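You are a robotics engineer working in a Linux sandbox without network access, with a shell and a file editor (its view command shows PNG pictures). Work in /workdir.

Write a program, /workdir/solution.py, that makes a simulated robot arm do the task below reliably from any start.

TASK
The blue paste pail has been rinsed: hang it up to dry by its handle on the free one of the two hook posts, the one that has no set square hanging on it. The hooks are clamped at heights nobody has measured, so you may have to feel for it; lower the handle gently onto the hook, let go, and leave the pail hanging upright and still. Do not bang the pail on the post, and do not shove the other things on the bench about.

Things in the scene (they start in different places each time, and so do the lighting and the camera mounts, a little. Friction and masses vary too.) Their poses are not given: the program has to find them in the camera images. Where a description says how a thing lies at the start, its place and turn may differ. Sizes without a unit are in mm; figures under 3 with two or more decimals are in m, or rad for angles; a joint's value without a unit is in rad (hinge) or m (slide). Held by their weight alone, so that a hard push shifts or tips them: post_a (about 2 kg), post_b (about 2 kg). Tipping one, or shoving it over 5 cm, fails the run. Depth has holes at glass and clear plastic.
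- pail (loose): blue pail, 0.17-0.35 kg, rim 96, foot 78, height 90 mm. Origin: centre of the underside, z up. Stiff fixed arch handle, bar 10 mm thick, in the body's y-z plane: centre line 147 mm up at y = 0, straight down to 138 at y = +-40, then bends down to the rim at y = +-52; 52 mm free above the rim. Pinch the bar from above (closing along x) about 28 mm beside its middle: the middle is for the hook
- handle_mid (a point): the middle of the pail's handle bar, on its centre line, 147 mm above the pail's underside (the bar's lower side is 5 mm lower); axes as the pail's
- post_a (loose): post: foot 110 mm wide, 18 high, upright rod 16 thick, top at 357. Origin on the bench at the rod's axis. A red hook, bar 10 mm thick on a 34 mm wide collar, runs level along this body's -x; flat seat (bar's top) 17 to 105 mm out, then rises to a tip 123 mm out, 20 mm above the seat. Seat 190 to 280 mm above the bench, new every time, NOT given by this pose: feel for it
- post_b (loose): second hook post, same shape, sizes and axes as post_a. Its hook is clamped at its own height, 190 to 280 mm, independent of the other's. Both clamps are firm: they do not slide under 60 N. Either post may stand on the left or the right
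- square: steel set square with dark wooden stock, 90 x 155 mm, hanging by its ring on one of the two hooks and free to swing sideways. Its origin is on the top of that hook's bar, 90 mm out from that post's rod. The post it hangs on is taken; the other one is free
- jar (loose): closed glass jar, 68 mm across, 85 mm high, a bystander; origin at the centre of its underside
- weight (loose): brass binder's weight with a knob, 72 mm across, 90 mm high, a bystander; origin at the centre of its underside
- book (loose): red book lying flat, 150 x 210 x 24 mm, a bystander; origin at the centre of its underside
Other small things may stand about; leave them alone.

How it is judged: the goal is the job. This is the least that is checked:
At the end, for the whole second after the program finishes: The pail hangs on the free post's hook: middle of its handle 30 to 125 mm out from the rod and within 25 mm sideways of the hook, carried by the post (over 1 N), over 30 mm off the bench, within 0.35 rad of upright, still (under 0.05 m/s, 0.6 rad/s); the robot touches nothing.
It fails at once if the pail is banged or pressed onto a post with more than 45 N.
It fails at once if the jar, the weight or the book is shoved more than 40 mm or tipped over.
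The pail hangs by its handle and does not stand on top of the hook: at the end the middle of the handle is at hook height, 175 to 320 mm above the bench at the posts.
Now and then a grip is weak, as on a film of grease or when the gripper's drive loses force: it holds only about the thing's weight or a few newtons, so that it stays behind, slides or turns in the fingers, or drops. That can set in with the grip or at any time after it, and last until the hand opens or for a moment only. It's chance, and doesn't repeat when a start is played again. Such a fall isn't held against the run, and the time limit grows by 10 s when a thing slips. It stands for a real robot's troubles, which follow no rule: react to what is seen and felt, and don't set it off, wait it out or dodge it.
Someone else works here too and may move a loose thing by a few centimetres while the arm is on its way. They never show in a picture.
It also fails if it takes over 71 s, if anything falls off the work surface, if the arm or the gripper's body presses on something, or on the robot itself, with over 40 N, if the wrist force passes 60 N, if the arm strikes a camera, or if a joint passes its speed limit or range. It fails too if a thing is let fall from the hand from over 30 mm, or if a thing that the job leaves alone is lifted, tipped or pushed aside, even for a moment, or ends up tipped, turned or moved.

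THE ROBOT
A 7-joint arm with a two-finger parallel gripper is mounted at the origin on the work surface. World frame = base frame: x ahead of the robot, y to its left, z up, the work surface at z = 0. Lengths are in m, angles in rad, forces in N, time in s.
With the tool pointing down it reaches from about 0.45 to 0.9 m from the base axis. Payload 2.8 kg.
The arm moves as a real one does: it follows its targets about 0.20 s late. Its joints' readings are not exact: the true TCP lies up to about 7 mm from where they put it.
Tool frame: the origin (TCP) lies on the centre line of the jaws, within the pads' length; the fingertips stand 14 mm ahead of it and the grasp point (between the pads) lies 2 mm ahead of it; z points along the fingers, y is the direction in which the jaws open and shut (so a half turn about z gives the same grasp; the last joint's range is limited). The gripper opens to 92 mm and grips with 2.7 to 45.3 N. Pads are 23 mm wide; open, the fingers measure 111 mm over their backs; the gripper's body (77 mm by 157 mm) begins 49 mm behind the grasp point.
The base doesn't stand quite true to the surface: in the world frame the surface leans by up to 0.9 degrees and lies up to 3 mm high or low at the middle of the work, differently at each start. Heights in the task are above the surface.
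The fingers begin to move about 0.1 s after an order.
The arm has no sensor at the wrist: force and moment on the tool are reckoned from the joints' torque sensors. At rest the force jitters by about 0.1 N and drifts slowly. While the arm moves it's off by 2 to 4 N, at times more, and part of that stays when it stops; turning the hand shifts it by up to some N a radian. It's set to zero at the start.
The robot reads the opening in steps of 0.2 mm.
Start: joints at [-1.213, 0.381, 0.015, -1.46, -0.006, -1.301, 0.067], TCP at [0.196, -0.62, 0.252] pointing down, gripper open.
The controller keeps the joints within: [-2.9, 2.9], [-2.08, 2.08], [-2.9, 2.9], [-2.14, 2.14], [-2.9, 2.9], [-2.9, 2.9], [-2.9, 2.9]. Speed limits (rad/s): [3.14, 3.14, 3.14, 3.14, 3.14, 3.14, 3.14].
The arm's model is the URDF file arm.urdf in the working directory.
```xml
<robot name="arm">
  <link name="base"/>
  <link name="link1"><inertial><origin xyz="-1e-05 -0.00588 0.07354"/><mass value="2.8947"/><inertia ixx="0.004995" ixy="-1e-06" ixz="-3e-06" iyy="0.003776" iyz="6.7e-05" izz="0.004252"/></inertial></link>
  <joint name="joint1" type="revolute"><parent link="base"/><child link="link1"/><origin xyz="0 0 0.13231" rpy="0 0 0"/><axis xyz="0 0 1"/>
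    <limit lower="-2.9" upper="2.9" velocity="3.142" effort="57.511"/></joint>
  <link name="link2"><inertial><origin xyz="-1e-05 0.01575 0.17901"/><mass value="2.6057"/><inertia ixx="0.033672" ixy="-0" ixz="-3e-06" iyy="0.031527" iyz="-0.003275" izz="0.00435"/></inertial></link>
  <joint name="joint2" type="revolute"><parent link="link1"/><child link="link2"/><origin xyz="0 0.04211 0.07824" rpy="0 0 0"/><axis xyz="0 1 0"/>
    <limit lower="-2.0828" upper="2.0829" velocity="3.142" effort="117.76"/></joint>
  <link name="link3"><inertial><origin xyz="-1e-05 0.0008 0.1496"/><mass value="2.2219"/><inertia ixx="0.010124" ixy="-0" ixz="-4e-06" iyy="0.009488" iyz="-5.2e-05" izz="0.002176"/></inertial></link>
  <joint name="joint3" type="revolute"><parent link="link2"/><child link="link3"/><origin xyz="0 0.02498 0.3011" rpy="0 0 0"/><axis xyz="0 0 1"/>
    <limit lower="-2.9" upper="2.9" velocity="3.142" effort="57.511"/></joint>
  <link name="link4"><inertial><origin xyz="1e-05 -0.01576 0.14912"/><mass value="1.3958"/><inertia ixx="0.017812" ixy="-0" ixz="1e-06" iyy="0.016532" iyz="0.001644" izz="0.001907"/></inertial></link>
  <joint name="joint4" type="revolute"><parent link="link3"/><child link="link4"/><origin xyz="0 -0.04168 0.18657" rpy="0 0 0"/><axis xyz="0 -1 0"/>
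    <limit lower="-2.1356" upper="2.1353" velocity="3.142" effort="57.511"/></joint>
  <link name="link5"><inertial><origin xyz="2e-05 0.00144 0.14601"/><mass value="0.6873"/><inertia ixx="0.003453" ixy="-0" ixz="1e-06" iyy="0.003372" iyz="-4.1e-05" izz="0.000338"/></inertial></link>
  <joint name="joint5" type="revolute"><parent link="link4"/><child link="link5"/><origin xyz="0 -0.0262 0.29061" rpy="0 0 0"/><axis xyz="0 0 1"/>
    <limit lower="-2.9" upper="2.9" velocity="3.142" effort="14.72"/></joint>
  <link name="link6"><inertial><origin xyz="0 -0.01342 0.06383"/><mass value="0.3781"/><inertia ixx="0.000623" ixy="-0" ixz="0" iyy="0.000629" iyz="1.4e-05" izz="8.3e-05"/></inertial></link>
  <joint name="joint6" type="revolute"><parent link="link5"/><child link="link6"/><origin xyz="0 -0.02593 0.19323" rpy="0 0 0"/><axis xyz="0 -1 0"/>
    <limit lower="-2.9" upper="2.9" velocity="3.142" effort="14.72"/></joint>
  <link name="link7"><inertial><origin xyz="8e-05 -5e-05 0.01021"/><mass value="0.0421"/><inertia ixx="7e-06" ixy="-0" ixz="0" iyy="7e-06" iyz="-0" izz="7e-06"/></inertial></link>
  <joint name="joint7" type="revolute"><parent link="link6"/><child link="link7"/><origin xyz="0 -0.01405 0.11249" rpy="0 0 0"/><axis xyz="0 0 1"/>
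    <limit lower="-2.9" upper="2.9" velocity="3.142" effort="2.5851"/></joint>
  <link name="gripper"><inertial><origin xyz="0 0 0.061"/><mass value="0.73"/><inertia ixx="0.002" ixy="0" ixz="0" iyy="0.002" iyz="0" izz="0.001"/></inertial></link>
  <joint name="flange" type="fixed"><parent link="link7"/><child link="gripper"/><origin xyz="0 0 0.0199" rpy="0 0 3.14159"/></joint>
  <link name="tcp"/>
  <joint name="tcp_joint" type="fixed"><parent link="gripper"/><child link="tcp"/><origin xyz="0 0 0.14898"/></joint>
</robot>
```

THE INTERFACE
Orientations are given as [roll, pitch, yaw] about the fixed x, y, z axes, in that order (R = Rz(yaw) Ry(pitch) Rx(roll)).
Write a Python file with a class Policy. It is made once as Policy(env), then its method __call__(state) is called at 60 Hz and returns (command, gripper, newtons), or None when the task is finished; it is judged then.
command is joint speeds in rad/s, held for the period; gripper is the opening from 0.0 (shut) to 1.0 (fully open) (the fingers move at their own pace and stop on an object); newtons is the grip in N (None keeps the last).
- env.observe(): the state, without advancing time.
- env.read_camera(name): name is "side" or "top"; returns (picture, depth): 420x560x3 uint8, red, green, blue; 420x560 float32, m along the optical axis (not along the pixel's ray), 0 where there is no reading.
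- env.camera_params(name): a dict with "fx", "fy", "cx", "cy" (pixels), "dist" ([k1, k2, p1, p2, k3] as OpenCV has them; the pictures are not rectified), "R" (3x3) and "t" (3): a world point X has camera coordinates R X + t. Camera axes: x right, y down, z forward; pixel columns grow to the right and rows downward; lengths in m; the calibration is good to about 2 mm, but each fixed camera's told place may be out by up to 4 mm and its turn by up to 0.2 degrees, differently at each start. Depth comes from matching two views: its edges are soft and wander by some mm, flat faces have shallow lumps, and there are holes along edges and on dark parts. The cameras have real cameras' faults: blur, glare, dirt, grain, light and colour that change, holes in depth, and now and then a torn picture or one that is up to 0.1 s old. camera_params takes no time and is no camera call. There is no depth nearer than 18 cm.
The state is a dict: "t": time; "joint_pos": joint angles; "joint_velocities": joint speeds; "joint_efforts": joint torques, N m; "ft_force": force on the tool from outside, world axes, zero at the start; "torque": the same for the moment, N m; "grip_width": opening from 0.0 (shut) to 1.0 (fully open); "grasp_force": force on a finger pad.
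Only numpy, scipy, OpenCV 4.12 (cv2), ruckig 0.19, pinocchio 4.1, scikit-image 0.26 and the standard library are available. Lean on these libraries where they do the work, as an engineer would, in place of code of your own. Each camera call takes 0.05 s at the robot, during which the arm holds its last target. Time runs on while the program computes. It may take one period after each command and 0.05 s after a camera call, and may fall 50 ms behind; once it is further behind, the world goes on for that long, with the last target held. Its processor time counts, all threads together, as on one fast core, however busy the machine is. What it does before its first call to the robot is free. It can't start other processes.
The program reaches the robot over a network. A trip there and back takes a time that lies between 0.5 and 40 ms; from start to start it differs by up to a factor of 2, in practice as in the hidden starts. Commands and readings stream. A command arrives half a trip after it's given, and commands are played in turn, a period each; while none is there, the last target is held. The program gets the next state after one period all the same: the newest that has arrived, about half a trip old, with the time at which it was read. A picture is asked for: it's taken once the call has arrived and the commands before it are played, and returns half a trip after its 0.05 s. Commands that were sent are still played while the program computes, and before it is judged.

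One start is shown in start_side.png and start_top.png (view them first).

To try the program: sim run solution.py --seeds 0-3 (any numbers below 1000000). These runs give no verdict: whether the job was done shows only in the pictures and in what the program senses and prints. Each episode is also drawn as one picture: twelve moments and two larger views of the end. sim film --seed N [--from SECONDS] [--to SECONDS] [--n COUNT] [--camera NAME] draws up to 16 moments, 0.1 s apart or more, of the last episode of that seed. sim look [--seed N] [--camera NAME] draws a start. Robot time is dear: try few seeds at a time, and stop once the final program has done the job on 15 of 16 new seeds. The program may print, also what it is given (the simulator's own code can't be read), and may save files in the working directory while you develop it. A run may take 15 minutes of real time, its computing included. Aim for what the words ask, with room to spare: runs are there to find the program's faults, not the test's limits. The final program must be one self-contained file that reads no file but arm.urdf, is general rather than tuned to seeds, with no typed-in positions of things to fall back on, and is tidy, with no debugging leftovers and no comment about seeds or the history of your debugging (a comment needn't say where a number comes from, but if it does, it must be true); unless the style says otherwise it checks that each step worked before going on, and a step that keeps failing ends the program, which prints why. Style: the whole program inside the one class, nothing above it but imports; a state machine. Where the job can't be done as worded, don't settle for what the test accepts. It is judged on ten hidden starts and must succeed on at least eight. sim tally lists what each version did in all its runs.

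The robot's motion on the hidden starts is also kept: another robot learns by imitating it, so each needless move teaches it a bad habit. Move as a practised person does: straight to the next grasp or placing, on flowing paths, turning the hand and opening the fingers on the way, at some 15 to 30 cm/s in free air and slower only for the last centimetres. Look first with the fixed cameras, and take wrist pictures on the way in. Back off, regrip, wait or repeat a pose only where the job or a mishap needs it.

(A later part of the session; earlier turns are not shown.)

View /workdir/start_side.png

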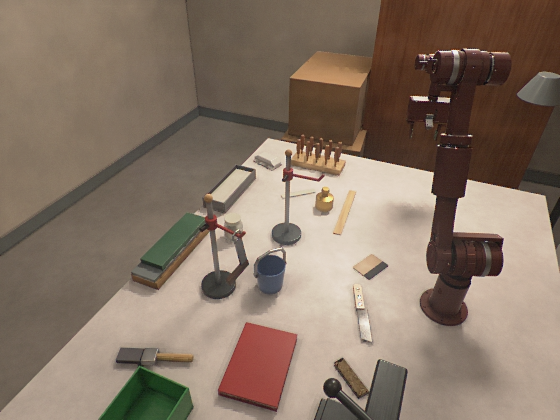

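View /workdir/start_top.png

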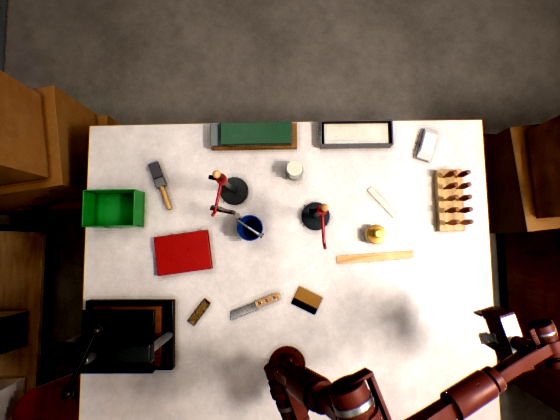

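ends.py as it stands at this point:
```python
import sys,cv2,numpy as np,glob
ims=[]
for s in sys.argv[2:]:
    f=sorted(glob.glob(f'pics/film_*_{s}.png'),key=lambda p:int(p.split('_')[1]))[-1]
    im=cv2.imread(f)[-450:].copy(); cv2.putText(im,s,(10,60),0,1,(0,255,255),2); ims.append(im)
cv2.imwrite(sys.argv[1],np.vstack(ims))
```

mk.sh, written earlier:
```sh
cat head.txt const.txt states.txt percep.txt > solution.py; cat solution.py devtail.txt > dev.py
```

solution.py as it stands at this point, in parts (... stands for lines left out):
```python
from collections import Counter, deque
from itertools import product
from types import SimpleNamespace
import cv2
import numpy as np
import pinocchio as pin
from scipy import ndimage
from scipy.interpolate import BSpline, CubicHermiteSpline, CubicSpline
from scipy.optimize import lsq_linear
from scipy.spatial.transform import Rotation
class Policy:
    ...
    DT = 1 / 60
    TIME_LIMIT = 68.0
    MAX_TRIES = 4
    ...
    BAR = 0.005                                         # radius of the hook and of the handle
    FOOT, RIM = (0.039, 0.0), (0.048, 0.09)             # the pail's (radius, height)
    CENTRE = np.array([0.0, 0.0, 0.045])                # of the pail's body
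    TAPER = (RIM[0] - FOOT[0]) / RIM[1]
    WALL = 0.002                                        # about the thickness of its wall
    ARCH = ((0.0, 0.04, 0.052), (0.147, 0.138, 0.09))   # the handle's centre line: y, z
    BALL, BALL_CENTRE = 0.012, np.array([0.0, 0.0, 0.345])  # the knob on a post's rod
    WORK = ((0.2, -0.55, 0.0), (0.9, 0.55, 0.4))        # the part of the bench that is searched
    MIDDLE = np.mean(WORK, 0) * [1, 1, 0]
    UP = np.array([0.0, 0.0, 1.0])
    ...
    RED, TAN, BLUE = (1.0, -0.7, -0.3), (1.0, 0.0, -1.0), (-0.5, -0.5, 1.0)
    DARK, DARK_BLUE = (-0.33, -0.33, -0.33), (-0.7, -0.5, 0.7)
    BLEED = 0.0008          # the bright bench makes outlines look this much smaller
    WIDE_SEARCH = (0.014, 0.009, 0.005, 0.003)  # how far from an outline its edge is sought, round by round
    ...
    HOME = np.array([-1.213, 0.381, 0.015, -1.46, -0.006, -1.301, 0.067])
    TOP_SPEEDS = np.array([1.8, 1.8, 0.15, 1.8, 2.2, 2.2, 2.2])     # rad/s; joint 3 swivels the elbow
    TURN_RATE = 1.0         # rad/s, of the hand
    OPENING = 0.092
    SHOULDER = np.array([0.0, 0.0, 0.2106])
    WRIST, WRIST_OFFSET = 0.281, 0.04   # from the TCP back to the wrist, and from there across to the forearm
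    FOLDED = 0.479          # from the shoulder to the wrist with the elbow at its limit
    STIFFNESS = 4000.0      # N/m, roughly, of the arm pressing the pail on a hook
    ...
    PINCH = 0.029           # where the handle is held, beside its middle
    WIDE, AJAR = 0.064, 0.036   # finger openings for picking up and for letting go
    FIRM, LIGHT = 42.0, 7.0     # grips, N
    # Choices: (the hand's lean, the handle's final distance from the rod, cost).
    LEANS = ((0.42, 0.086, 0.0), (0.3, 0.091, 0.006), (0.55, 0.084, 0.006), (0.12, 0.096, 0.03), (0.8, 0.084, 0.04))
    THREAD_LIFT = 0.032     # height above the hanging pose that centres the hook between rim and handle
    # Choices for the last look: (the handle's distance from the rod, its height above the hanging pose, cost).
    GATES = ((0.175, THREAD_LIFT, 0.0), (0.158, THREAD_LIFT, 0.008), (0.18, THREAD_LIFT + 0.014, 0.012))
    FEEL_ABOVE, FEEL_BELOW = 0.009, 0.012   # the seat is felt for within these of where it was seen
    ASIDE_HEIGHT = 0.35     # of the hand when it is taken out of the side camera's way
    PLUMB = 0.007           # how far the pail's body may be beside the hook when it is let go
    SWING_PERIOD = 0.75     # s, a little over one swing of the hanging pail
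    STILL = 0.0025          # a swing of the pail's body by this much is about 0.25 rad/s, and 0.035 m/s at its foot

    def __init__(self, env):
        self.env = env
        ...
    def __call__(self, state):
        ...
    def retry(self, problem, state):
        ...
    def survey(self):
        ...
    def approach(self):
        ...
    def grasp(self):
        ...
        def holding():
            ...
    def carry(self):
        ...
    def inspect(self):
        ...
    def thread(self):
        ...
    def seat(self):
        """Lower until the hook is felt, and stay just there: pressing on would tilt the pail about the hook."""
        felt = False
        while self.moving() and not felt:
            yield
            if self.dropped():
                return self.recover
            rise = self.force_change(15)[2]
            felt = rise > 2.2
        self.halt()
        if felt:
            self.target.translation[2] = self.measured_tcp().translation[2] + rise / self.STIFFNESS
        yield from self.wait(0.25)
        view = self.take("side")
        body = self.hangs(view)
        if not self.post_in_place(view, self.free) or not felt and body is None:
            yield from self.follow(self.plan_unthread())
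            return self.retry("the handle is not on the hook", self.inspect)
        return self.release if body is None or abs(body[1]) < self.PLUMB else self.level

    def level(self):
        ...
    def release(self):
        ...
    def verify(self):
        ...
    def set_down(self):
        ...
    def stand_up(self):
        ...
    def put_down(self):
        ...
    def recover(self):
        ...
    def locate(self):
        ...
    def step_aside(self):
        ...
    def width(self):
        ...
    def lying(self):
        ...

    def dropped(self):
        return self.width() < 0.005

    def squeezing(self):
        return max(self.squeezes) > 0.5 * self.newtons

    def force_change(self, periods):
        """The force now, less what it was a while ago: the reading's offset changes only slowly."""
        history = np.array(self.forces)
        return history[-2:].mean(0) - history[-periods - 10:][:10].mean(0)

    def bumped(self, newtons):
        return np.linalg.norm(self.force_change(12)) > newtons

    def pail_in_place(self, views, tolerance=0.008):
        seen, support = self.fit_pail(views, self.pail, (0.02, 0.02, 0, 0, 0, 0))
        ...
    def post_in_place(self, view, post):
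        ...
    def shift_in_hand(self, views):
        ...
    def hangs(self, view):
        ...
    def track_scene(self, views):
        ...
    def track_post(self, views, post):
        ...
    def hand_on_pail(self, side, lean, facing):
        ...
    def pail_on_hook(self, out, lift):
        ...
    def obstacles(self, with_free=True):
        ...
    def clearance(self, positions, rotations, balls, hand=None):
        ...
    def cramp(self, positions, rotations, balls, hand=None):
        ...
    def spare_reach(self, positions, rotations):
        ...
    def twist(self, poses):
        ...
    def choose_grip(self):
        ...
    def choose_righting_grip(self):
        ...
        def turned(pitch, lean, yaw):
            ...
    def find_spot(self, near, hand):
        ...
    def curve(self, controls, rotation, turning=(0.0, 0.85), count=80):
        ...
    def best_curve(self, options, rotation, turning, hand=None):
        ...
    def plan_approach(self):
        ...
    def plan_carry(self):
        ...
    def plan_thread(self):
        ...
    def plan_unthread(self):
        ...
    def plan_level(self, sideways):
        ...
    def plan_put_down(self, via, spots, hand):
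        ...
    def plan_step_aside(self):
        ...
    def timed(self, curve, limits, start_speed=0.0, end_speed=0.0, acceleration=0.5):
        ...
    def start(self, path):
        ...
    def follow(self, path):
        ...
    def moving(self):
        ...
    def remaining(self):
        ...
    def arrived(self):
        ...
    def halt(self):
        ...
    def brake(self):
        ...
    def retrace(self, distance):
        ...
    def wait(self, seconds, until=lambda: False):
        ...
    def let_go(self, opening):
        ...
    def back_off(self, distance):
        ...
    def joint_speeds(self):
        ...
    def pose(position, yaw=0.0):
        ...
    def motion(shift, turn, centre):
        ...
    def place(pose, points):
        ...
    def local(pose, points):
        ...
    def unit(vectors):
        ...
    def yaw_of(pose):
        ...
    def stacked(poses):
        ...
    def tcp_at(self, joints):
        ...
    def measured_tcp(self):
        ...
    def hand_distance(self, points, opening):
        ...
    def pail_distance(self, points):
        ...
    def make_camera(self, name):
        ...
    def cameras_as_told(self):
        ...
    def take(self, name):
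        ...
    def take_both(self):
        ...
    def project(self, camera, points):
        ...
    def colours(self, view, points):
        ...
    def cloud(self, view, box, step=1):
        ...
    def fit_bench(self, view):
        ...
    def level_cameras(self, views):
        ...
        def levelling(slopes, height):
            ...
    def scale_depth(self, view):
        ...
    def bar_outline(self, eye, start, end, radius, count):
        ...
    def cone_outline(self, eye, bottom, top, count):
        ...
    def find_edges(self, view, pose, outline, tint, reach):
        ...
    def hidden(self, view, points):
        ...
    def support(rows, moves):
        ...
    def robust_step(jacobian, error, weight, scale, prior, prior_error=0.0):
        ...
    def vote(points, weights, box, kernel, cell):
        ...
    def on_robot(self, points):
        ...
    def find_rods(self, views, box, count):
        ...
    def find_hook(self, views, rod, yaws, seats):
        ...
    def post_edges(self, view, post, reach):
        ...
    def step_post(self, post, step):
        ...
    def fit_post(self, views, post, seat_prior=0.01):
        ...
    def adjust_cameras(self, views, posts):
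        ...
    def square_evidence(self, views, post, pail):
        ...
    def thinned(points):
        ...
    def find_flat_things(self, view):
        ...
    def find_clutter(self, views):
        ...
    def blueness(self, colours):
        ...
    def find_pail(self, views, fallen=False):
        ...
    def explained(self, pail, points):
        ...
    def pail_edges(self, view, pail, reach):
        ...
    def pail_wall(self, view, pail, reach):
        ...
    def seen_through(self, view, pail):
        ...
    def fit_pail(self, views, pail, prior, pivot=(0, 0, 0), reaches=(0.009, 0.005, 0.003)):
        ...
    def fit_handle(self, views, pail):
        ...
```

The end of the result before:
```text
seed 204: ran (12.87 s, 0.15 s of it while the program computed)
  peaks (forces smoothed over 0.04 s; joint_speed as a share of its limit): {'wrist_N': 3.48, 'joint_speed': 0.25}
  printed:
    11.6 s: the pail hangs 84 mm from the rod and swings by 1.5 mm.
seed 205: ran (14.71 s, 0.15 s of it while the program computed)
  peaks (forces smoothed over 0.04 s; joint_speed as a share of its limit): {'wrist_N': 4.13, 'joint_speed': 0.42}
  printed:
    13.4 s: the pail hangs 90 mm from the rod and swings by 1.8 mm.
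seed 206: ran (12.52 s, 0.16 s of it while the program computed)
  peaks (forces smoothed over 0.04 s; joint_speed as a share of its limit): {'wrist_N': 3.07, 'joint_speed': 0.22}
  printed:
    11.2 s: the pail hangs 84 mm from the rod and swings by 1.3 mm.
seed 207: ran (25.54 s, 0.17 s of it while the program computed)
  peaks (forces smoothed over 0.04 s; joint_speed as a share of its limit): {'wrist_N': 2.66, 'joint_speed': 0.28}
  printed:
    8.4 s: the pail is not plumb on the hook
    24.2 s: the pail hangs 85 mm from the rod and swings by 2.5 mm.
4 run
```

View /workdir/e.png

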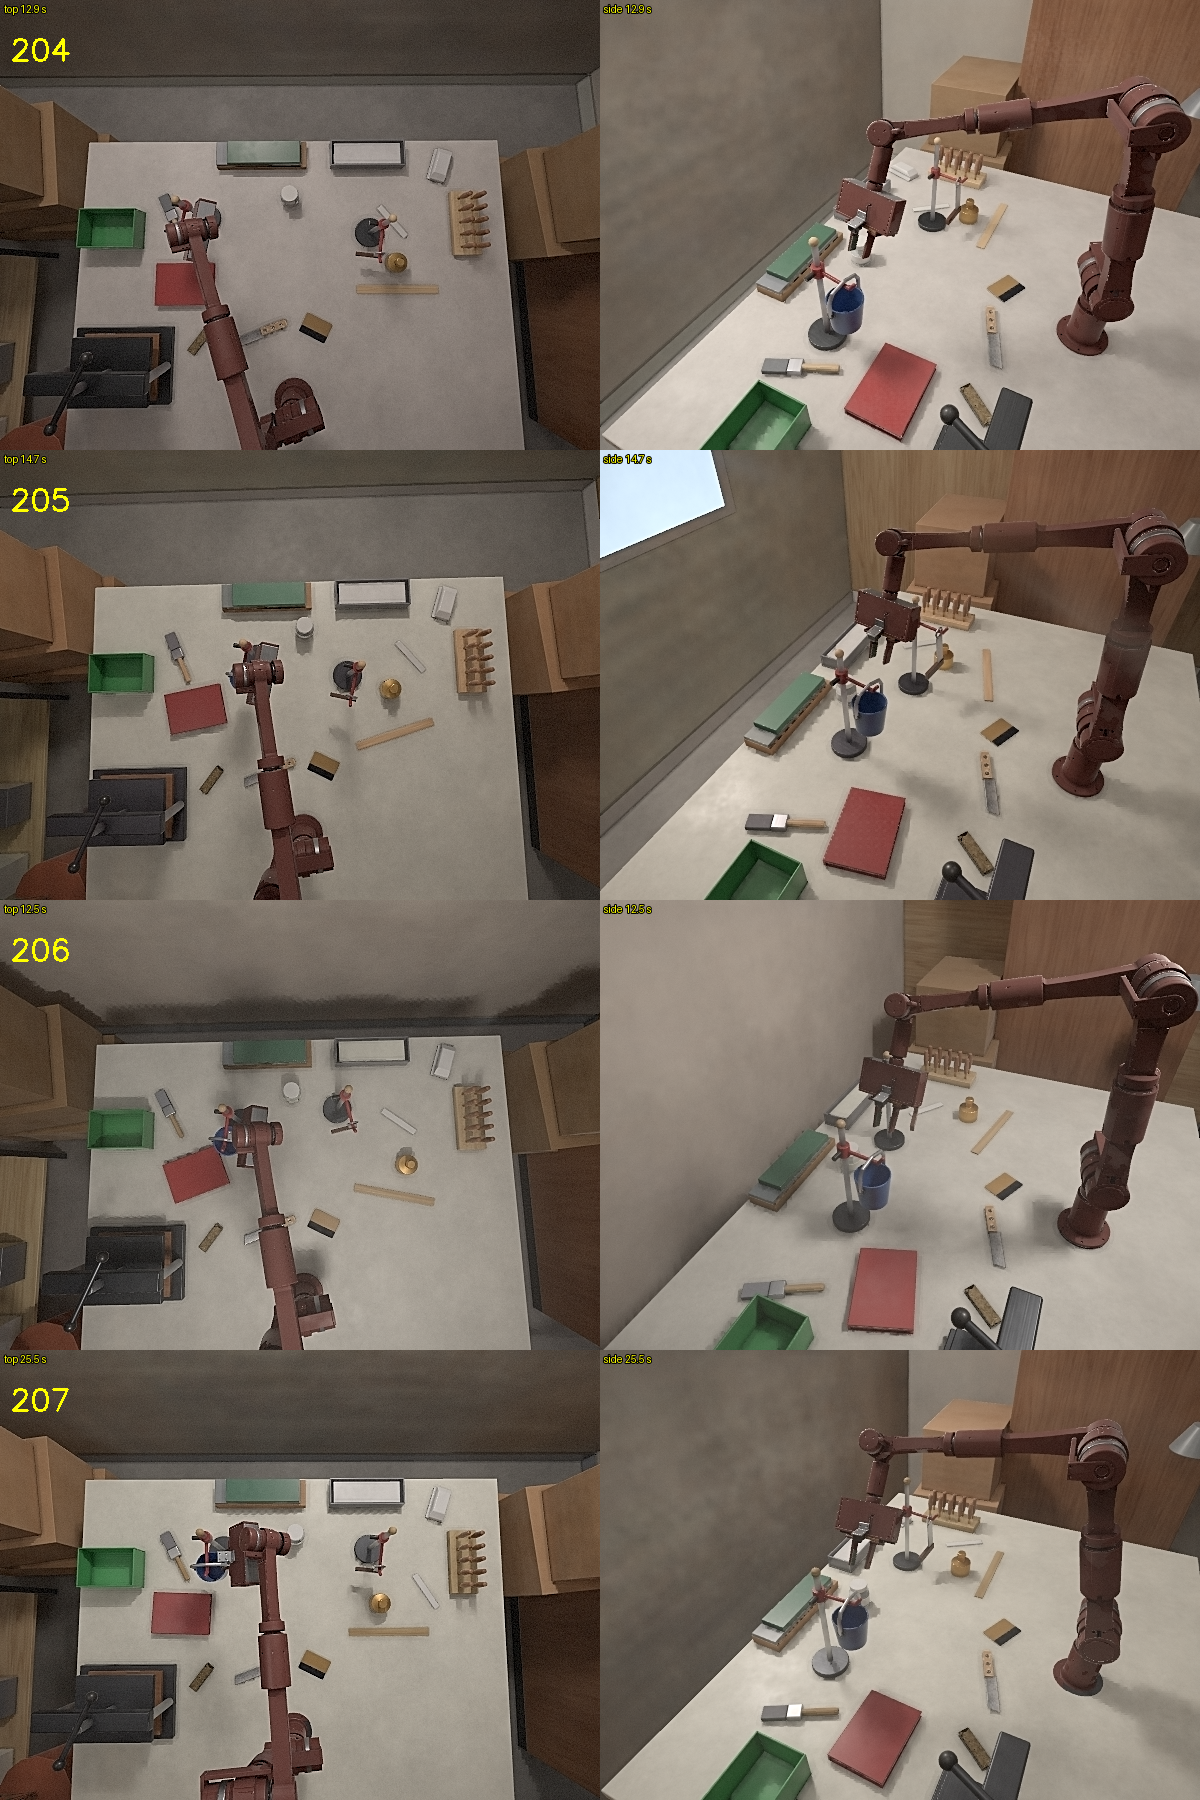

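```bash
cd /workdir && cat >> swtail.txt <<'E'
    def level(s):
        v=s.take('side')
        exp=v.tcp*s.grip.hand.inverse()
        print('before level',np.round(1000*s.hangs(v),1),'kin',np.round(1000*s.local(s.free.pose,s.place(exp,s.CENTRE)),1))
        return (yield from super().level())
    def thread(s):
        print('gate shift',np.round(1000*s.shift_in_hand([s.take('side')]),1))
        return (yield from super().thread())
E
cat solution.py swtail.txt > dev_swing.py; sim run dev_swing.py --seeds 207 2>&1 | grep -v drawn;  sim run dev_swing.py --seeds 100 2>&1 | grep -v drawn
```

```text
seed 207: ran (19.85 s, 0.16 s of it while the program computed)
  peaks (forces smoothed over 0.04 s; joint_speed as a share of its limit): {'wrist_N': 2.62, 'joint_speed': 0.28}
  printed:
    gate shift [-1.6  1.9  2.7]
    held: hangs [78.4 10.8] both [ 84.7  -0.9 189. ] kin [ 83.1   0.5 200.9] F [-0.3 -2.2 -3.7]
    0 n 42 w 9.40 amp [0.1 0.5] mean [85.7 -0.2] res [0.2 0.3] raw 0.7
    3 n 43 w 9.65 amp [0.1 0.1] mean [85.7 -0.2] res [0.2 0.2] raw 0.4
    6 n 43 w 8.70 amp [0.  0.1] mean [85.7 -0.2] res [0.1 0.3] raw 0.4
1 run
seed 100: ran (22.02 s, 0.12 s of it while the program computed)
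  peaks (forces smoothed over 0.04 s; joint_speed as a share of its limit): {'wrist_N': 2.94, 'joint_speed': 0.33}
  printed:
    gate shift [ 2.7 -0.8  0.6]
    held: hangs [83.5  0. ] both [ 83.4  -0.2 109.9] kin [ 86.8  -1.4 110. ] F [-0.5  5.2  4.4]
    0 n 42 w 9.50 amp [0.2 0.2] mean [83.5 -0.8] res [0.2 0.3] raw 0.6
    3 n 43 w 10.95 amp [0.1 0.1] mean [83.5 -0.8] res [0.2 0.3] raw 0.5
    6 n 43 w 10.00 amp [0.2 0.2] mean [83.6 -0.8] res [0.2 0.3] raw 0.6
1 run
```

```bash
cd /workdir && sh mk.sh; sim run dev.py --seeds 207 2>&1 | grep -v drawn; cat plot.py | head -40; ls -t logs | wc -l
```

```text
seed 207: ran (11.7 s, 0.14 s of it while the program computed)
  peaks (forces smoothed over 0.04 s; joint_speed as a share of its limit): {'wrist_N': 2.62, 'joint_speed': 0.28}
  printed:
    10.2 s: the pail hangs 84 mm from the rod and swings by 0.6 mm.
    logs/1799223462_22399.pkl [(0.02, 'approach'), (4.3, 'grasp'), (4.66, 'carry'), (6.53, 'thread'), (8.13, 'seat'), (8.4, 'release'), (9.4, 'verify'), (10.18, 'END')]
1 run
import pickle,sys,numpy as np,cv2
out=[]
for fn in sys.argv[1:]:
    d=pickle.load(open(fn,'rb'));L=d['log'];t=np.array([l['t'] for l in L]);g=lambda k:np.array([l[k] for l in L])
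    tcp,tg=g('tcp'),g('target')
    tq=np.einsum('nij,ni->nj',tcp[:,:3,:3],g('torque'))
    panels=[('force',g('ft_force'),8),('torque tool',tq,.3),('tcp-target mm',(tcp-tg)[:,:3,3]*1e3,8),('speed',np.gradient(tcp[:,:3,3],t+np.arange(len(t))*1e-5,axis=0),.3),('width,grip',np.c_[g('grip_width')*92,g('grasp_force')]-30,35)]
    W=1800;H=120;im=np.full((H*len(panels),W,3),255,np.uint8);X=lambda x:(x/max(13,t[-1])*W).astype(int)
    for i,(n,v,s) in enumerate(panels):
        for k in(-.5,0,.5):cv2.line(im,(0,int(i*H+H/2+k*H/2)),(W,int(i*H+H/2+k*H/2)),(210,)*3)
        cv2.line(im,(0,i*H),(W,i*H),(0,)*3)
        for j in range(v.shape[1]): cv2.polylines(im,[np.c_[X(t),(i*H+H/2-np.clip(v[:,j]/s,-1,1)*H/2).astype(int)].astype(np.int32)],False,[(0,0,255),(0,160,0),(255,0,0)][j])
        cv2.putText(im,f'{n} +-{s}',(2,i*H+14),0,.5,(0,0,0))
    N=g('name')
    for k in np.flatnonzero(N[1:]!=N[:-1]): cv2.line(im,(X(t)[k],0),(X(t)[k],999),(120,)*3);cv2.putText(im,f'{N[k+1]} {t[k]:.1f}',(X(t)[k],12+12*(k%2)),0,.4,(0,0,0))
    out.append(im)
cv2.imwrite('v.png',np.vstack(out))
7
```

```bash
cd /workdir && cat > feel.py <<'E'
import pickle,sys,numpy as np,cv2,pinocchio
out=[]
for fn in sys.argv[1:]:
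    d=pickle.load(open(fn,'rb'));L=d['log'];K=d['keep']
    t=np.array([l['t'] for l in L]);g=lambda k:np.array([l[k] for l in L]);N=g('name')
    if not (N=='seat').any(): continue
    t0=t[np.flatnonzero(N=='seat')[0]]
    m=(t>t0-2.5)&(t<t0+2.5)
    hz=K['free'].seat+0.005-0.147+K['grip'].hand.translation[2]
    W=1200;H=260;im=np.full((H,W,3),255,np.uint8);X=lambda x:((x-t0+2.5)/5*W).astype(int)
    for k in range(-6,7,2): cv2.line(im,(0,H//2-k*18),(W,H//2-k*18),(150,)*3 if k==0 else (225,)*3)
    F=g('ft_force')
    for v,c in((F[:,0]*18,(0,0,255)),(F[:,1]*18,(0,160,0)),(F[:,2]*18,(255,0,0)),((g('tcp')[:,2,3]-hz)*3600,(0,0,0)),((g('target')[:,2,3]-hz)*3600,(150,150,150))):
        cv2.polylines(im,[np.c_[X(t[m]),(H/2-v[m])].astype(np.int32)],False,c)
    for k in np.flatnonzero(N[1:]!=N[:-1]):
        if m[k]: cv2.line(im,(X(t)[k],0),(X(t)[k],999),(120,)*3);cv2.putText(im,N[k+1],(X(t)[k],12),0,.4,(0,0,0))
    cv2.putText(im,fn+' grid 2N/10mm',(2,H-5),0,.4,(0,0,0)); out.append(im)
cv2.imwrite('v.png',np.vstack(out))
E
python3 feel.py $(ls -t logs/*.pkl); ls old | head
```

View /workdir/v.png

```text
1799219986_7614.pkl
1799219987_7616.pkl
1799219988_7612.pkl
1799220251_12187.pkl
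1799220253_12188.pkl
1799220254_12186.pkl
1799220256_12183.pkl
1799220433_18721.pkl
1799220434_18722.pkl
1799220438_18724.pkl
```

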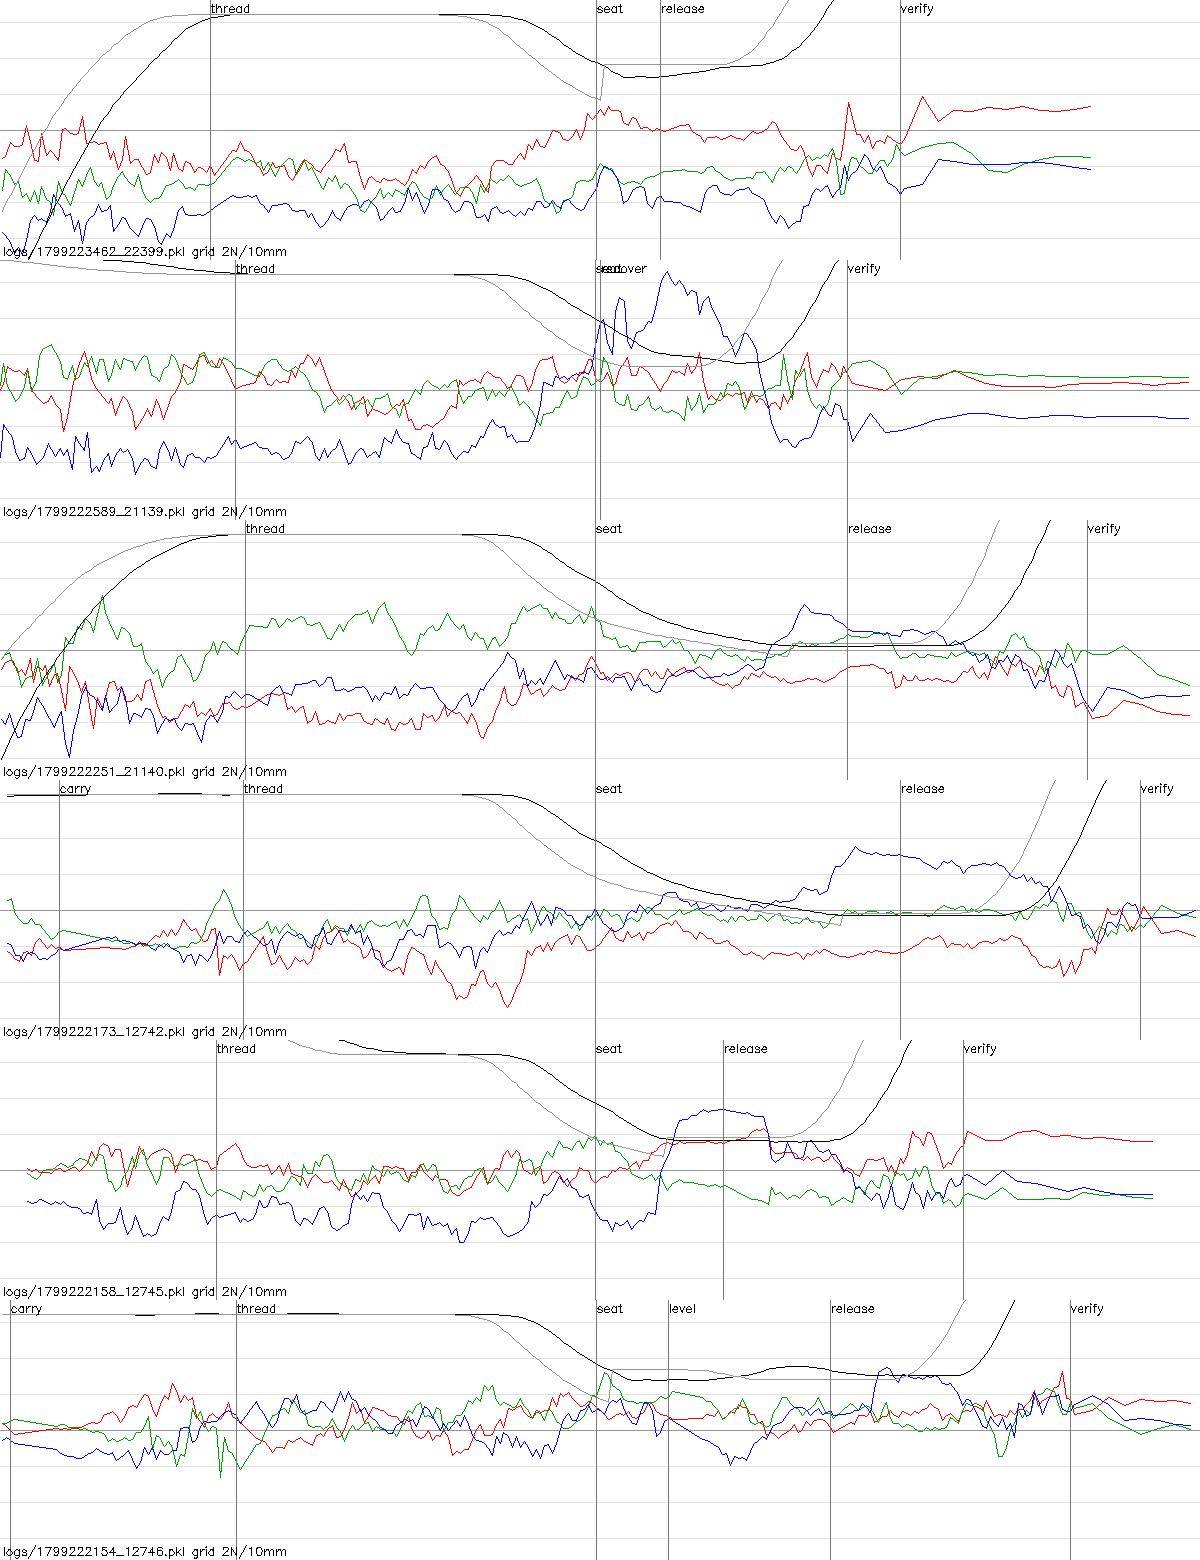

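```bash
cd /workdir && cat > feel2.py <<'E'
import pickle,sys,numpy as np,pinocchio
for fn in sys.argv[1:]:
    try: d=pickle.load(open(fn,'rb'))
    except Exception as e: continue
    L=d['log'];K=d['keep']
    g=lambda k:np.array([l[k] for l in L]);N=g('name');t=g('t')
    idx=np.flatnonzero(N=='seat')
    if len(idx)<5: continue
    b=idx[-1]; a=b
    while N[a-1]=='seat': a-=1
    hz=K['free'].seat+0.005-0.147+K['grip'].hand.translation[2]
    F=g('ft_force')[:,2];z=(g('tcp')[:,2,3]-hz)*1e3;tz=(g('target')[:,2,3]-hz)*1e3
    rise=lambda i:F[i-1:i+1].mean()-F[i-24:i-14].mean()
    h=next((i for i in range(a,b) if tz[i+1]>=tz[i]-1e-4),b)
    pre=[(round(rise(i),1),round(z[i])) for i in range(a,max(a,h-8))]
    lo=[p for p in pre if p[1]<=9]; hi=[p for p in pre if p[1]>9]
    print(fn[-16:],'z %.1f'%z[h],'after %.2fs'%(t[h]-t[a]),'rise %.1f'%rise(h+1),'held %.1f'%(F[b-5:b+1].mean()-F[h-23:h-13].mean()),'noise hi',max(hi,default=None),'lo',max(lo,default=None),N[b+1])
E
python3 feel2.py old/*.pkl logs/*.pkl | sed 's/np.float64//g'; sed -n 679,733p solution.py
```

```text
220251_12187.pkl z 0.4 after 0.85s rise 2.2 held 3.4 noise hi ((1.2), 11) lo ((1.0), 9) release
220253_12188.pkl z 0.6 after 0.87s rise 2.6 held 3.1 noise hi ((-0.3), 19) lo ((1.6), 5) release
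220254_12186.pkl z 0.3 after 0.88s rise 2.3 held 3.8 noise hi ((1.9), 19) lo ((1.5), 8) release
220256_12183.pkl z 2.3 after 0.65s rise 2.5 held 3.3 noise hi ((1.0), 11) lo ((0.7), 9) release
220433_18721.pkl z 0.7 after 0.80s rise 2.2 held 3.1 noise hi ((0.7), 18) lo ((1.2), 2) release
220434_18722.pkl z -1.0 after 0.97s rise 2.4 held 2.6 noise hi ((0.4), 10) lo ((1.1), 4) release
220438_18724.pkl z 1.6 after 0.80s rise 2.3 held 3.5 noise hi ((1.7), 16) lo ((0.8), 9) release
220471_22962.pkl z -0.4 after 0.92s rise 2.4 held 3.0 noise hi ((1.3), 11) lo ((1.5), 9) release
220480_23554.pkl z 0.3 after 0.88s rise 2.4 held 3.0 noise hi ((1.9), 11) lo ((1.2), 7) release
220512_28083.pkl z 2.9 after 0.60s rise 2.6 held 3.9 noise hi ((1.4), 17) lo ((0.6), 5) release
220519_29585.pkl z -0.4 after 0.93s rise 2.5 held 3.5 noise hi ((1.5), 18) lo ((0.7), 6) release
220531_28449.pkl z -0.8 after 0.92s rise 2.6 held 4.0 noise hi ((1.9), 18) lo ((1.3), 9) release
9220552_1562.pkl z -1.0 after 0.95s rise 2.3 held 3.7 noise hi ((1.4), 18) lo ((0.6), 9) release
9220559_2596.pkl z -0.6 after 0.90s rise 2.4 held 3.1 noise hi ((1.1), 16) lo ((-0.2), 8) release
220699_20844.pkl z 3.3 after 0.65s rise 2.2 held 3.0 noise hi ((0.6), 17) lo ((0.3), 5) release
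220726_20846.pkl z 1.0 after 0.80s rise 2.3 held 3.7 noise hi ((1.4), 17) lo ((1.0), 3) release
220825_26532.pkl z 2.5 after 0.67s rise 2.5 held 3.4 noise hi ((1.6), 16) lo ((0.2), 4) release
9221178_1067.pkl z 1.6 after 0.78s rise 2.3 held 2.8 noise hi ((0.5), 12) lo ((0.7), 7) release
9221227_1063.pkl z -1.4 after 1.02s rise 2.5 held 3.2 noise hi ((0.5), 19) lo ((0.8), 1) release
221465_12117.pkl z 2.1 after 0.70s rise 2.4 held 3.1 noise hi ((1.6), 12) lo ((0.4), 9) release
221467_12115.pkl z 0.9 after 0.78s rise 2.5 held 3.5 noise hi ((0.3), 19) lo ((2.0), 2) release
221552_16667.pkl z 16.8 after 0.03s rise 2.2 held -0.3 noise hi None lo None release
221605_16662.pkl z -2.1 after 1.07s rise 2.2 held 2.9 noise hi ((1.7), 18) lo ((0.8), 4) release
221612_16664.pkl z 10.5 after 0.23s rise 2.3 held 1.6 noise hi ((-0.2), 17) lo None release
221832_16671.pkl z 11.0 after 0.18s rise 3.5 held 0.8 noise hi ((0.1), 19) lo None release
9221965_7710.pkl z 10.5 after 0.23s rise 2.4 held 2.1 noise hi ((-0.1), 17) lo None level
9221966_7713.pkl z 11.0 after 0.18s rise 3.5 held 1.5 noise hi ((0.1), 19) lo None level
9221981_7709.pkl z 2.4 after 0.68s rise 2.6 held 3.6 noise hi ((1.6), 18) lo ((-0.2), 5) release
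222154_12746.pkl z 16.7 after 0.03s rise 2.5 held 1.5 noise hi None lo None level
222158_12745.pkl z 8.6 after 0.27s rise 2.4 held 5.2 noise hi ((0.4), 18) lo None release
222173_12742.pkl z -1.4 after 1.00s rise 2.2 held 2.8 noise hi ((0.6), 11) lo ((1.7), 7) release
222251_21140.pkl z 1.3 after 0.78s rise 2.4 held 3.1 noise hi ((-0.0), 14) lo ((0.9), 3) release
223462_22399.pkl z 18.1 after 0.00s rise 2.2 held 0.7 noise hi None lo None release
    def timed(self, curve, limits, start_speed=0.0, end_speed=0.0, acceleration=0.5):
        """Give a curve its times; `limits` are pairs of (distance still to go, top speed)."""
        steps = np.diff(curve.travel)
        speeds = np.interp(curve.travel[-1] - curve.travel, *zip(*limits))
        headings = self.unit(np.diff(curve.positions, axis=0))
        bend = np.linalg.norm(np.diff(headings, axis=0), axis=1) / steps[1:] + 1e-9
        speeds[1:-1] = np.minimum(speeds[1:-1], np.sqrt(1.5 * acceleration / bend))
        turning = np.linalg.norm(np.diff(curve.turns, axis=0), axis=1) / steps + 1e-9
        speeds[1:] = np.minimum(speeds[1:], self.TURN_RATE / turning)
        speeds[0], speeds[-1] = start_speed, end_speed
        for i, step in enumerate(steps):
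            speeds[i + 1] = min(speeds[i + 1], np.sqrt(speeds[i] ** 2 + 2 * acceleration * step))
        for i, step in reversed(list(enumerate(steps))):
            speeds[i] = min(speeds[i], np.sqrt(speeds[i + 1] ** 2 + 2 * acceleration * step))
        times = np.r_[0, np.cumsum(2 * steps / (speeds[1:] + speeds[:-1]))]
        return SimpleNamespace(duration=times[-1], length=curve.travel[-1], start=curve.start, end_speed=speeds[-1],
                               travel=CubicHermiteSpline(times, curve.travel, speeds),
                               at=CubicSpline(curve.travel, np.c_[curve.positions, curve.turns]))

    # ------------------------------------------------------------------ motion

    def start(self, path):
        self.path, self.clock, self.pace = path, 0.0, 1.0

    def follow(self, path):
        self.start(path)
        while self.moving():
            yield

    def moving(self):
        return self.path is not None and self.clock < self.path.duration

    def remaining(self):
        return self.path.length - self.path.travel(self.clock)

    def arrived(self):
        return np.abs(self.state["joint_velocities"]).max() < 0.06

    def halt(self):
        self.path = None

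    def brake(self):
        for self.pace in np.linspace(1, 0, 10):
            yield
        self.halt()

    def retrace(self, distance):
        """Run the path backwards, by `distance` at most."""
        limit = self.remaining() + distance
        while self.clock > 0 and self.remaining() < limit:
            self.pace = -min(1.0, 0.08 / max(self.path.travel(self.clock, 1), 1e-3))
            yield
        self.halt()
        yield from self.wait(0.3)
```

```bash
cd /workdir && python3 - <<'E'
s=open('solution.py').read()
s=s.replace('''        felt = False
        while self.moving() and not felt:
            yield
            if self.dropped():
                return self.recover
            rise = self.force_change(15)[2]
            felt = rise > 2.2
''','''        seated = self.pail_on_hook(self.grip.out, 0) * self.grip.hand
        felt, rise = False, 0.0
        while self.moving() and not felt:
            yield
            if self.dropped():
                return self.recover
            if rise < self.TOUCH:
                before = self.force(15, 10)[2]
            rise = self.force()[2] - before
            # The force is noisy while the arm moves, so well above the seat only a firmer touch counts.
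            height = self.measured_tcp().translation[2] - seated.translation[2]
            felt = rise > self.TOUCH * np.interp(height, (0.004, 0.014), (1, 2))
''')
s=s.replace('''    def force_change(self, periods):
        """The force now, less what it was a while ago: the reading's offset changes only slowly."""
        history = np.array(self.forces)
        return history[-2:].mean(0) - history[-periods - 10:][:10].mean(0)
''','''    def force(self, ago=0, count=2):
        """The mean of `count` force readings, the last of them `ago` periods old."""
        return np.array(self.forces)[-ago - count:][:count].mean(0)

    def force_change(self, periods):
        """The force now, less what it was a while ago: the reading's offset changes only slowly."""
        return self.force() - self.force(periods, 10)
''')
s=s.replace('''    ASIDE_HEIGHT =''','''    TOUCH = 2.2             # N, the rise in upward force that tells that the handle is on the seat
    ASIDE_HEIGHT =''',1)
open('solution.py','w').write(s)
E
awk 'length>120' solution.py; sh mk.sh; cat soft.txt; mv logs/*.pkl old/; sim run dev.py --seeds 207 2>&1 | grep -v drawn; sim run dev.py --seeds 100 2>&1 | grep -v drawn; python3 feel2.py logs/*.pkl | sed 's/np.float64//g'
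```

```text
_Q=Policy
class Policy(_Q):
    t0=None;done=False
    def meddle(s,r):
        if r is None: return r
        if s.t0 is None and s.grip is not None:
            k=int(s.grip.pail.translation[0]>.47)
            if (s.name=='carry' and s.clock>s.path.duration*.5) if k else (s.name=='thread' and s.clock>.3): s.t0=s.state['t'];print('inject',s.t0,s.name)
        if s.t0 is not None and s.opening>0: s.done=True
        if s.t0 is not None and not s.done: return r[0],r[1],2.7
        return r
    def squeezing(s): return super().squeezing() or (s.t0 is not None and not s.done)
seed 207: ran (12.76 s, 0.15 s of it while the program computed)
  peaks (forces smoothed over 0.04 s; joint_speed as a share of its limit): {'wrist_N': 2.54, 'joint_speed': 0.28}
  printed:
    11.2 s: the pail hangs 84 mm from the rod and swings by 0.8 mm.
    logs/1799223571_24085.pkl [(0.02, 'approach'), (4.31, 'grasp'), (4.67, 'carry'), (6.53, 'thread'), (8.11, 'seat'), (9.46, 'release'), (10.46, 'verify'), (11.23, 'END')]
1 run
seed 100: ran (13.92 s, 0.16 s of it while the program computed)
  peaks (forces smoothed over 0.04 s; joint_speed as a share of its limit): {'wrist_N': 2.94, 'joint_speed': 0.33}
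  printed:
    12.4 s: the pail hangs 83 mm from the rod and swings by 0.6 mm.
    logs/1799223607_25642.pkl [(0.02, 'approach'), (5.08, 'grasp'), (5.44, 'carry'), (7.88, 'thread'), (9.42, 'seat'), (10.62, 'release'), (11.62, 'verify'), (12.39, 'END')]
1 run
223571_24085.pkl z -2.5 after 1.08s rise 2.2 held 3.2 noise hi ((2.3), 16) lo ((0.3), 9) release
223607_25642.pkl z 0.0 after 0.93s rise 2.6 held 3.8 noise hi ((-0.2), 18) lo ((0.8), 4) release
```

```bash
cd /workdir && rm -f logs/*; cat dev.py soft.txt > dev_soft.py; sim run dev_soft.py --seeds 300-301 2>&1 | grep -v drawn; python3 feel2.py logs/*.pkl | sed 's/np.float64//g'
```

```text
seed 300: ran (19.49 s, 0.3 s of it while the program computed)
  peaks (forces smoothed over 0.04 s; joint_speed as a share of its limit): {'wrist_N': 9.38, 'joint_speed': 0.3}
  printed:
    inject 5.8417 carry
    7.4 s: the pail has slipped in the fingers
    10.2 s: the pail was put down to be taken anew
    17.9 s: the pail hangs 85 mm from the rod and swings by 2.3 mm.
    logs/1799223671_27168.pkl [(0.02, 'approach'), (4.22, 'grasp'), (4.58, 'carry'), (7.12, 'inspect'), (7.42, 'set_down'), (7.61, 'put_down'), (10.24, 'locate'), (10.38, 'approach'), (11.82, 'grasp'), (12.18, 'carry'), (13.54, 'thread'), (15.09, 'seat'), (16.14, 'release'), (17.15, 'verify'), (17.92, 'END')]
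seed 301: ran (19.71 s, 0.31 s of it while the program computed)
  peaks (forces smoothed over 0.04 s; joint_speed as a share of its limit): {'wrist_N': 9.09, 'joint_speed': 0.32}
  printed:
    inject 5.7917 carry
    7.2 s: the pail has slipped in the fingers
    10.3 s: the pail was put down to be taken anew
    18.1 s: the pail hangs 86 mm from the rod and swings by 1.9 mm.
    logs/1799223671_27169.pkl [(0.02, 'approach'), (4.32, 'grasp'), (4.67, 'carry'), (6.92, 'inspect'), (7.23, 'set_down'), (7.41, 'put_down'), (10.28, 'locate'), (10.42, 'approach'), (11.88, 'grasp'), (12.24, 'carry'), (13.66, 'thread'), (15.22, 'seat'), (16.36, 'release'), (17.36, 'verify'), (18.13, 'END')]
2 run
223671_27168.pkl z 1.2 after 0.78s rise 2.6 held 3.7 noise hi ((1.2), 17) lo ((0.7), 7) release
223671_27169.pkl z 0.1 after 0.87s rise 2.4 held 3.2 noise hi ((1.8), 15) lo ((1.1), 9) release
```

```bash
cd /workdir && rm -f logs/*; sed 's/k=int(s.grip.pail.translation\[0\]>.47)/k=0/' soft.txt | cat dev.py - > dev_soft.py; sim run dev_soft.py --seeds 302-303 2>&1 | grep -v drawn; python3 feel2.py logs/*.pkl | sed 's/np.float64//g'
```

```text
seed 302: ran (15.69 s, 0.16 s of it while the program computed)
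  peaks (forces smoothed over 0.04 s; joint_speed as a share of its limit): {'wrist_N': 2.7, 'joint_speed': 0.16}
  printed:
    inject 7.175 thread
    10.8 s: the pail is not plumb on the hook
    14.1 s: the pail hangs 84 mm from the rod and swings by 1.3 mm.
    logs/1799223724_31394.pkl [(0.02, 'approach'), (4.03, 'grasp'), (4.39, 'carry'), (6.83, 'thread'), (8.39, 'seat'), (10.76, 'level'), (12.34, 'release'), (13.34, 'verify'), (14.11, 'END')]
seed 303: ran (13.57 s, 0.13 s of it while the program computed)
  peaks (forces smoothed over 0.04 s; joint_speed as a share of its limit): {'wrist_N': 3.28, 'joint_speed': 0.19}
  printed:
    inject 8.2 thread
    12.0 s: the pail hangs 85 mm from the rod and swings by 1.1 mm.
    logs/1799223718_31396.pkl [(0.02, 'approach'), (4.79, 'grasp'), (5.15, 'carry'), (7.85, 'thread'), (9.43, 'seat'), (10.27, 'release'), (11.28, 'verify'), (12.04, 'END')]
2 run
223718_31396.pkl z 4.2 after 0.57s rise 2.4 held 2.4 noise hi ((1.8), 12) lo ((1.2), 6) release
223724_31394.pkl z -11.4 after 2.10s rise 0.1 held 0.1 noise hi ((2.2), 10) lo ((2.4), 9) level
```

```bash
cd /workdir && sim run solution.py --seeds 400-403 2>&1 | grep -v drawn; python3 ends.py e.png 400 401 402 403
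```

View /workdir/e.png

```text
seed 400: ran (12.45 s, 0.22 s of it while the program computed)
  peaks (forces smoothed over 0.04 s; joint_speed as a share of its limit): {'wrist_N': 3.62, 'joint_speed': 0.45}
  printed:
    3.3 s: something has been moved
    11.2 s: the pail hangs 86 mm from the rod and swings by 0.8 mm.
seed 401: ran (17.21 s, 0.26 s of it while the program computed)
  peaks (forces smoothed over 0.04 s; joint_speed as a share of its limit): {'wrist_N': 3.98, 'joint_speed': 0.2}
  printed:
    5.3 s: the grip is weak
    6.4 s: the pail slipped out of the fingers
    7.1 s: the pail is not on the hook
    15.9 s: the pail hangs 85 mm from the rod and swings by 0.6 mm.
seed 402: ran (12.97 s, 0.15 s of it while the program computed)
  peaks (forces smoothed over 0.04 s; joint_speed as a share of its limit): {'wrist_N': 2.82, 'joint_speed': 0.25}
  printed:
    11.7 s: the pail hangs 86 mm from the rod and swings by 2.3 mm.
seed 403: ran (11.72 s, 0.14 s of it while the program computed)
  peaks (forces smoothed over 0.04 s; joint_speed as a share of its limit): {'wrist_N': 3.97, 'joint_speed': 0.29}
  printed:
    10.4 s: the pail hangs 82 mm from the rod and swings by 1.4 mm.
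4 run
```

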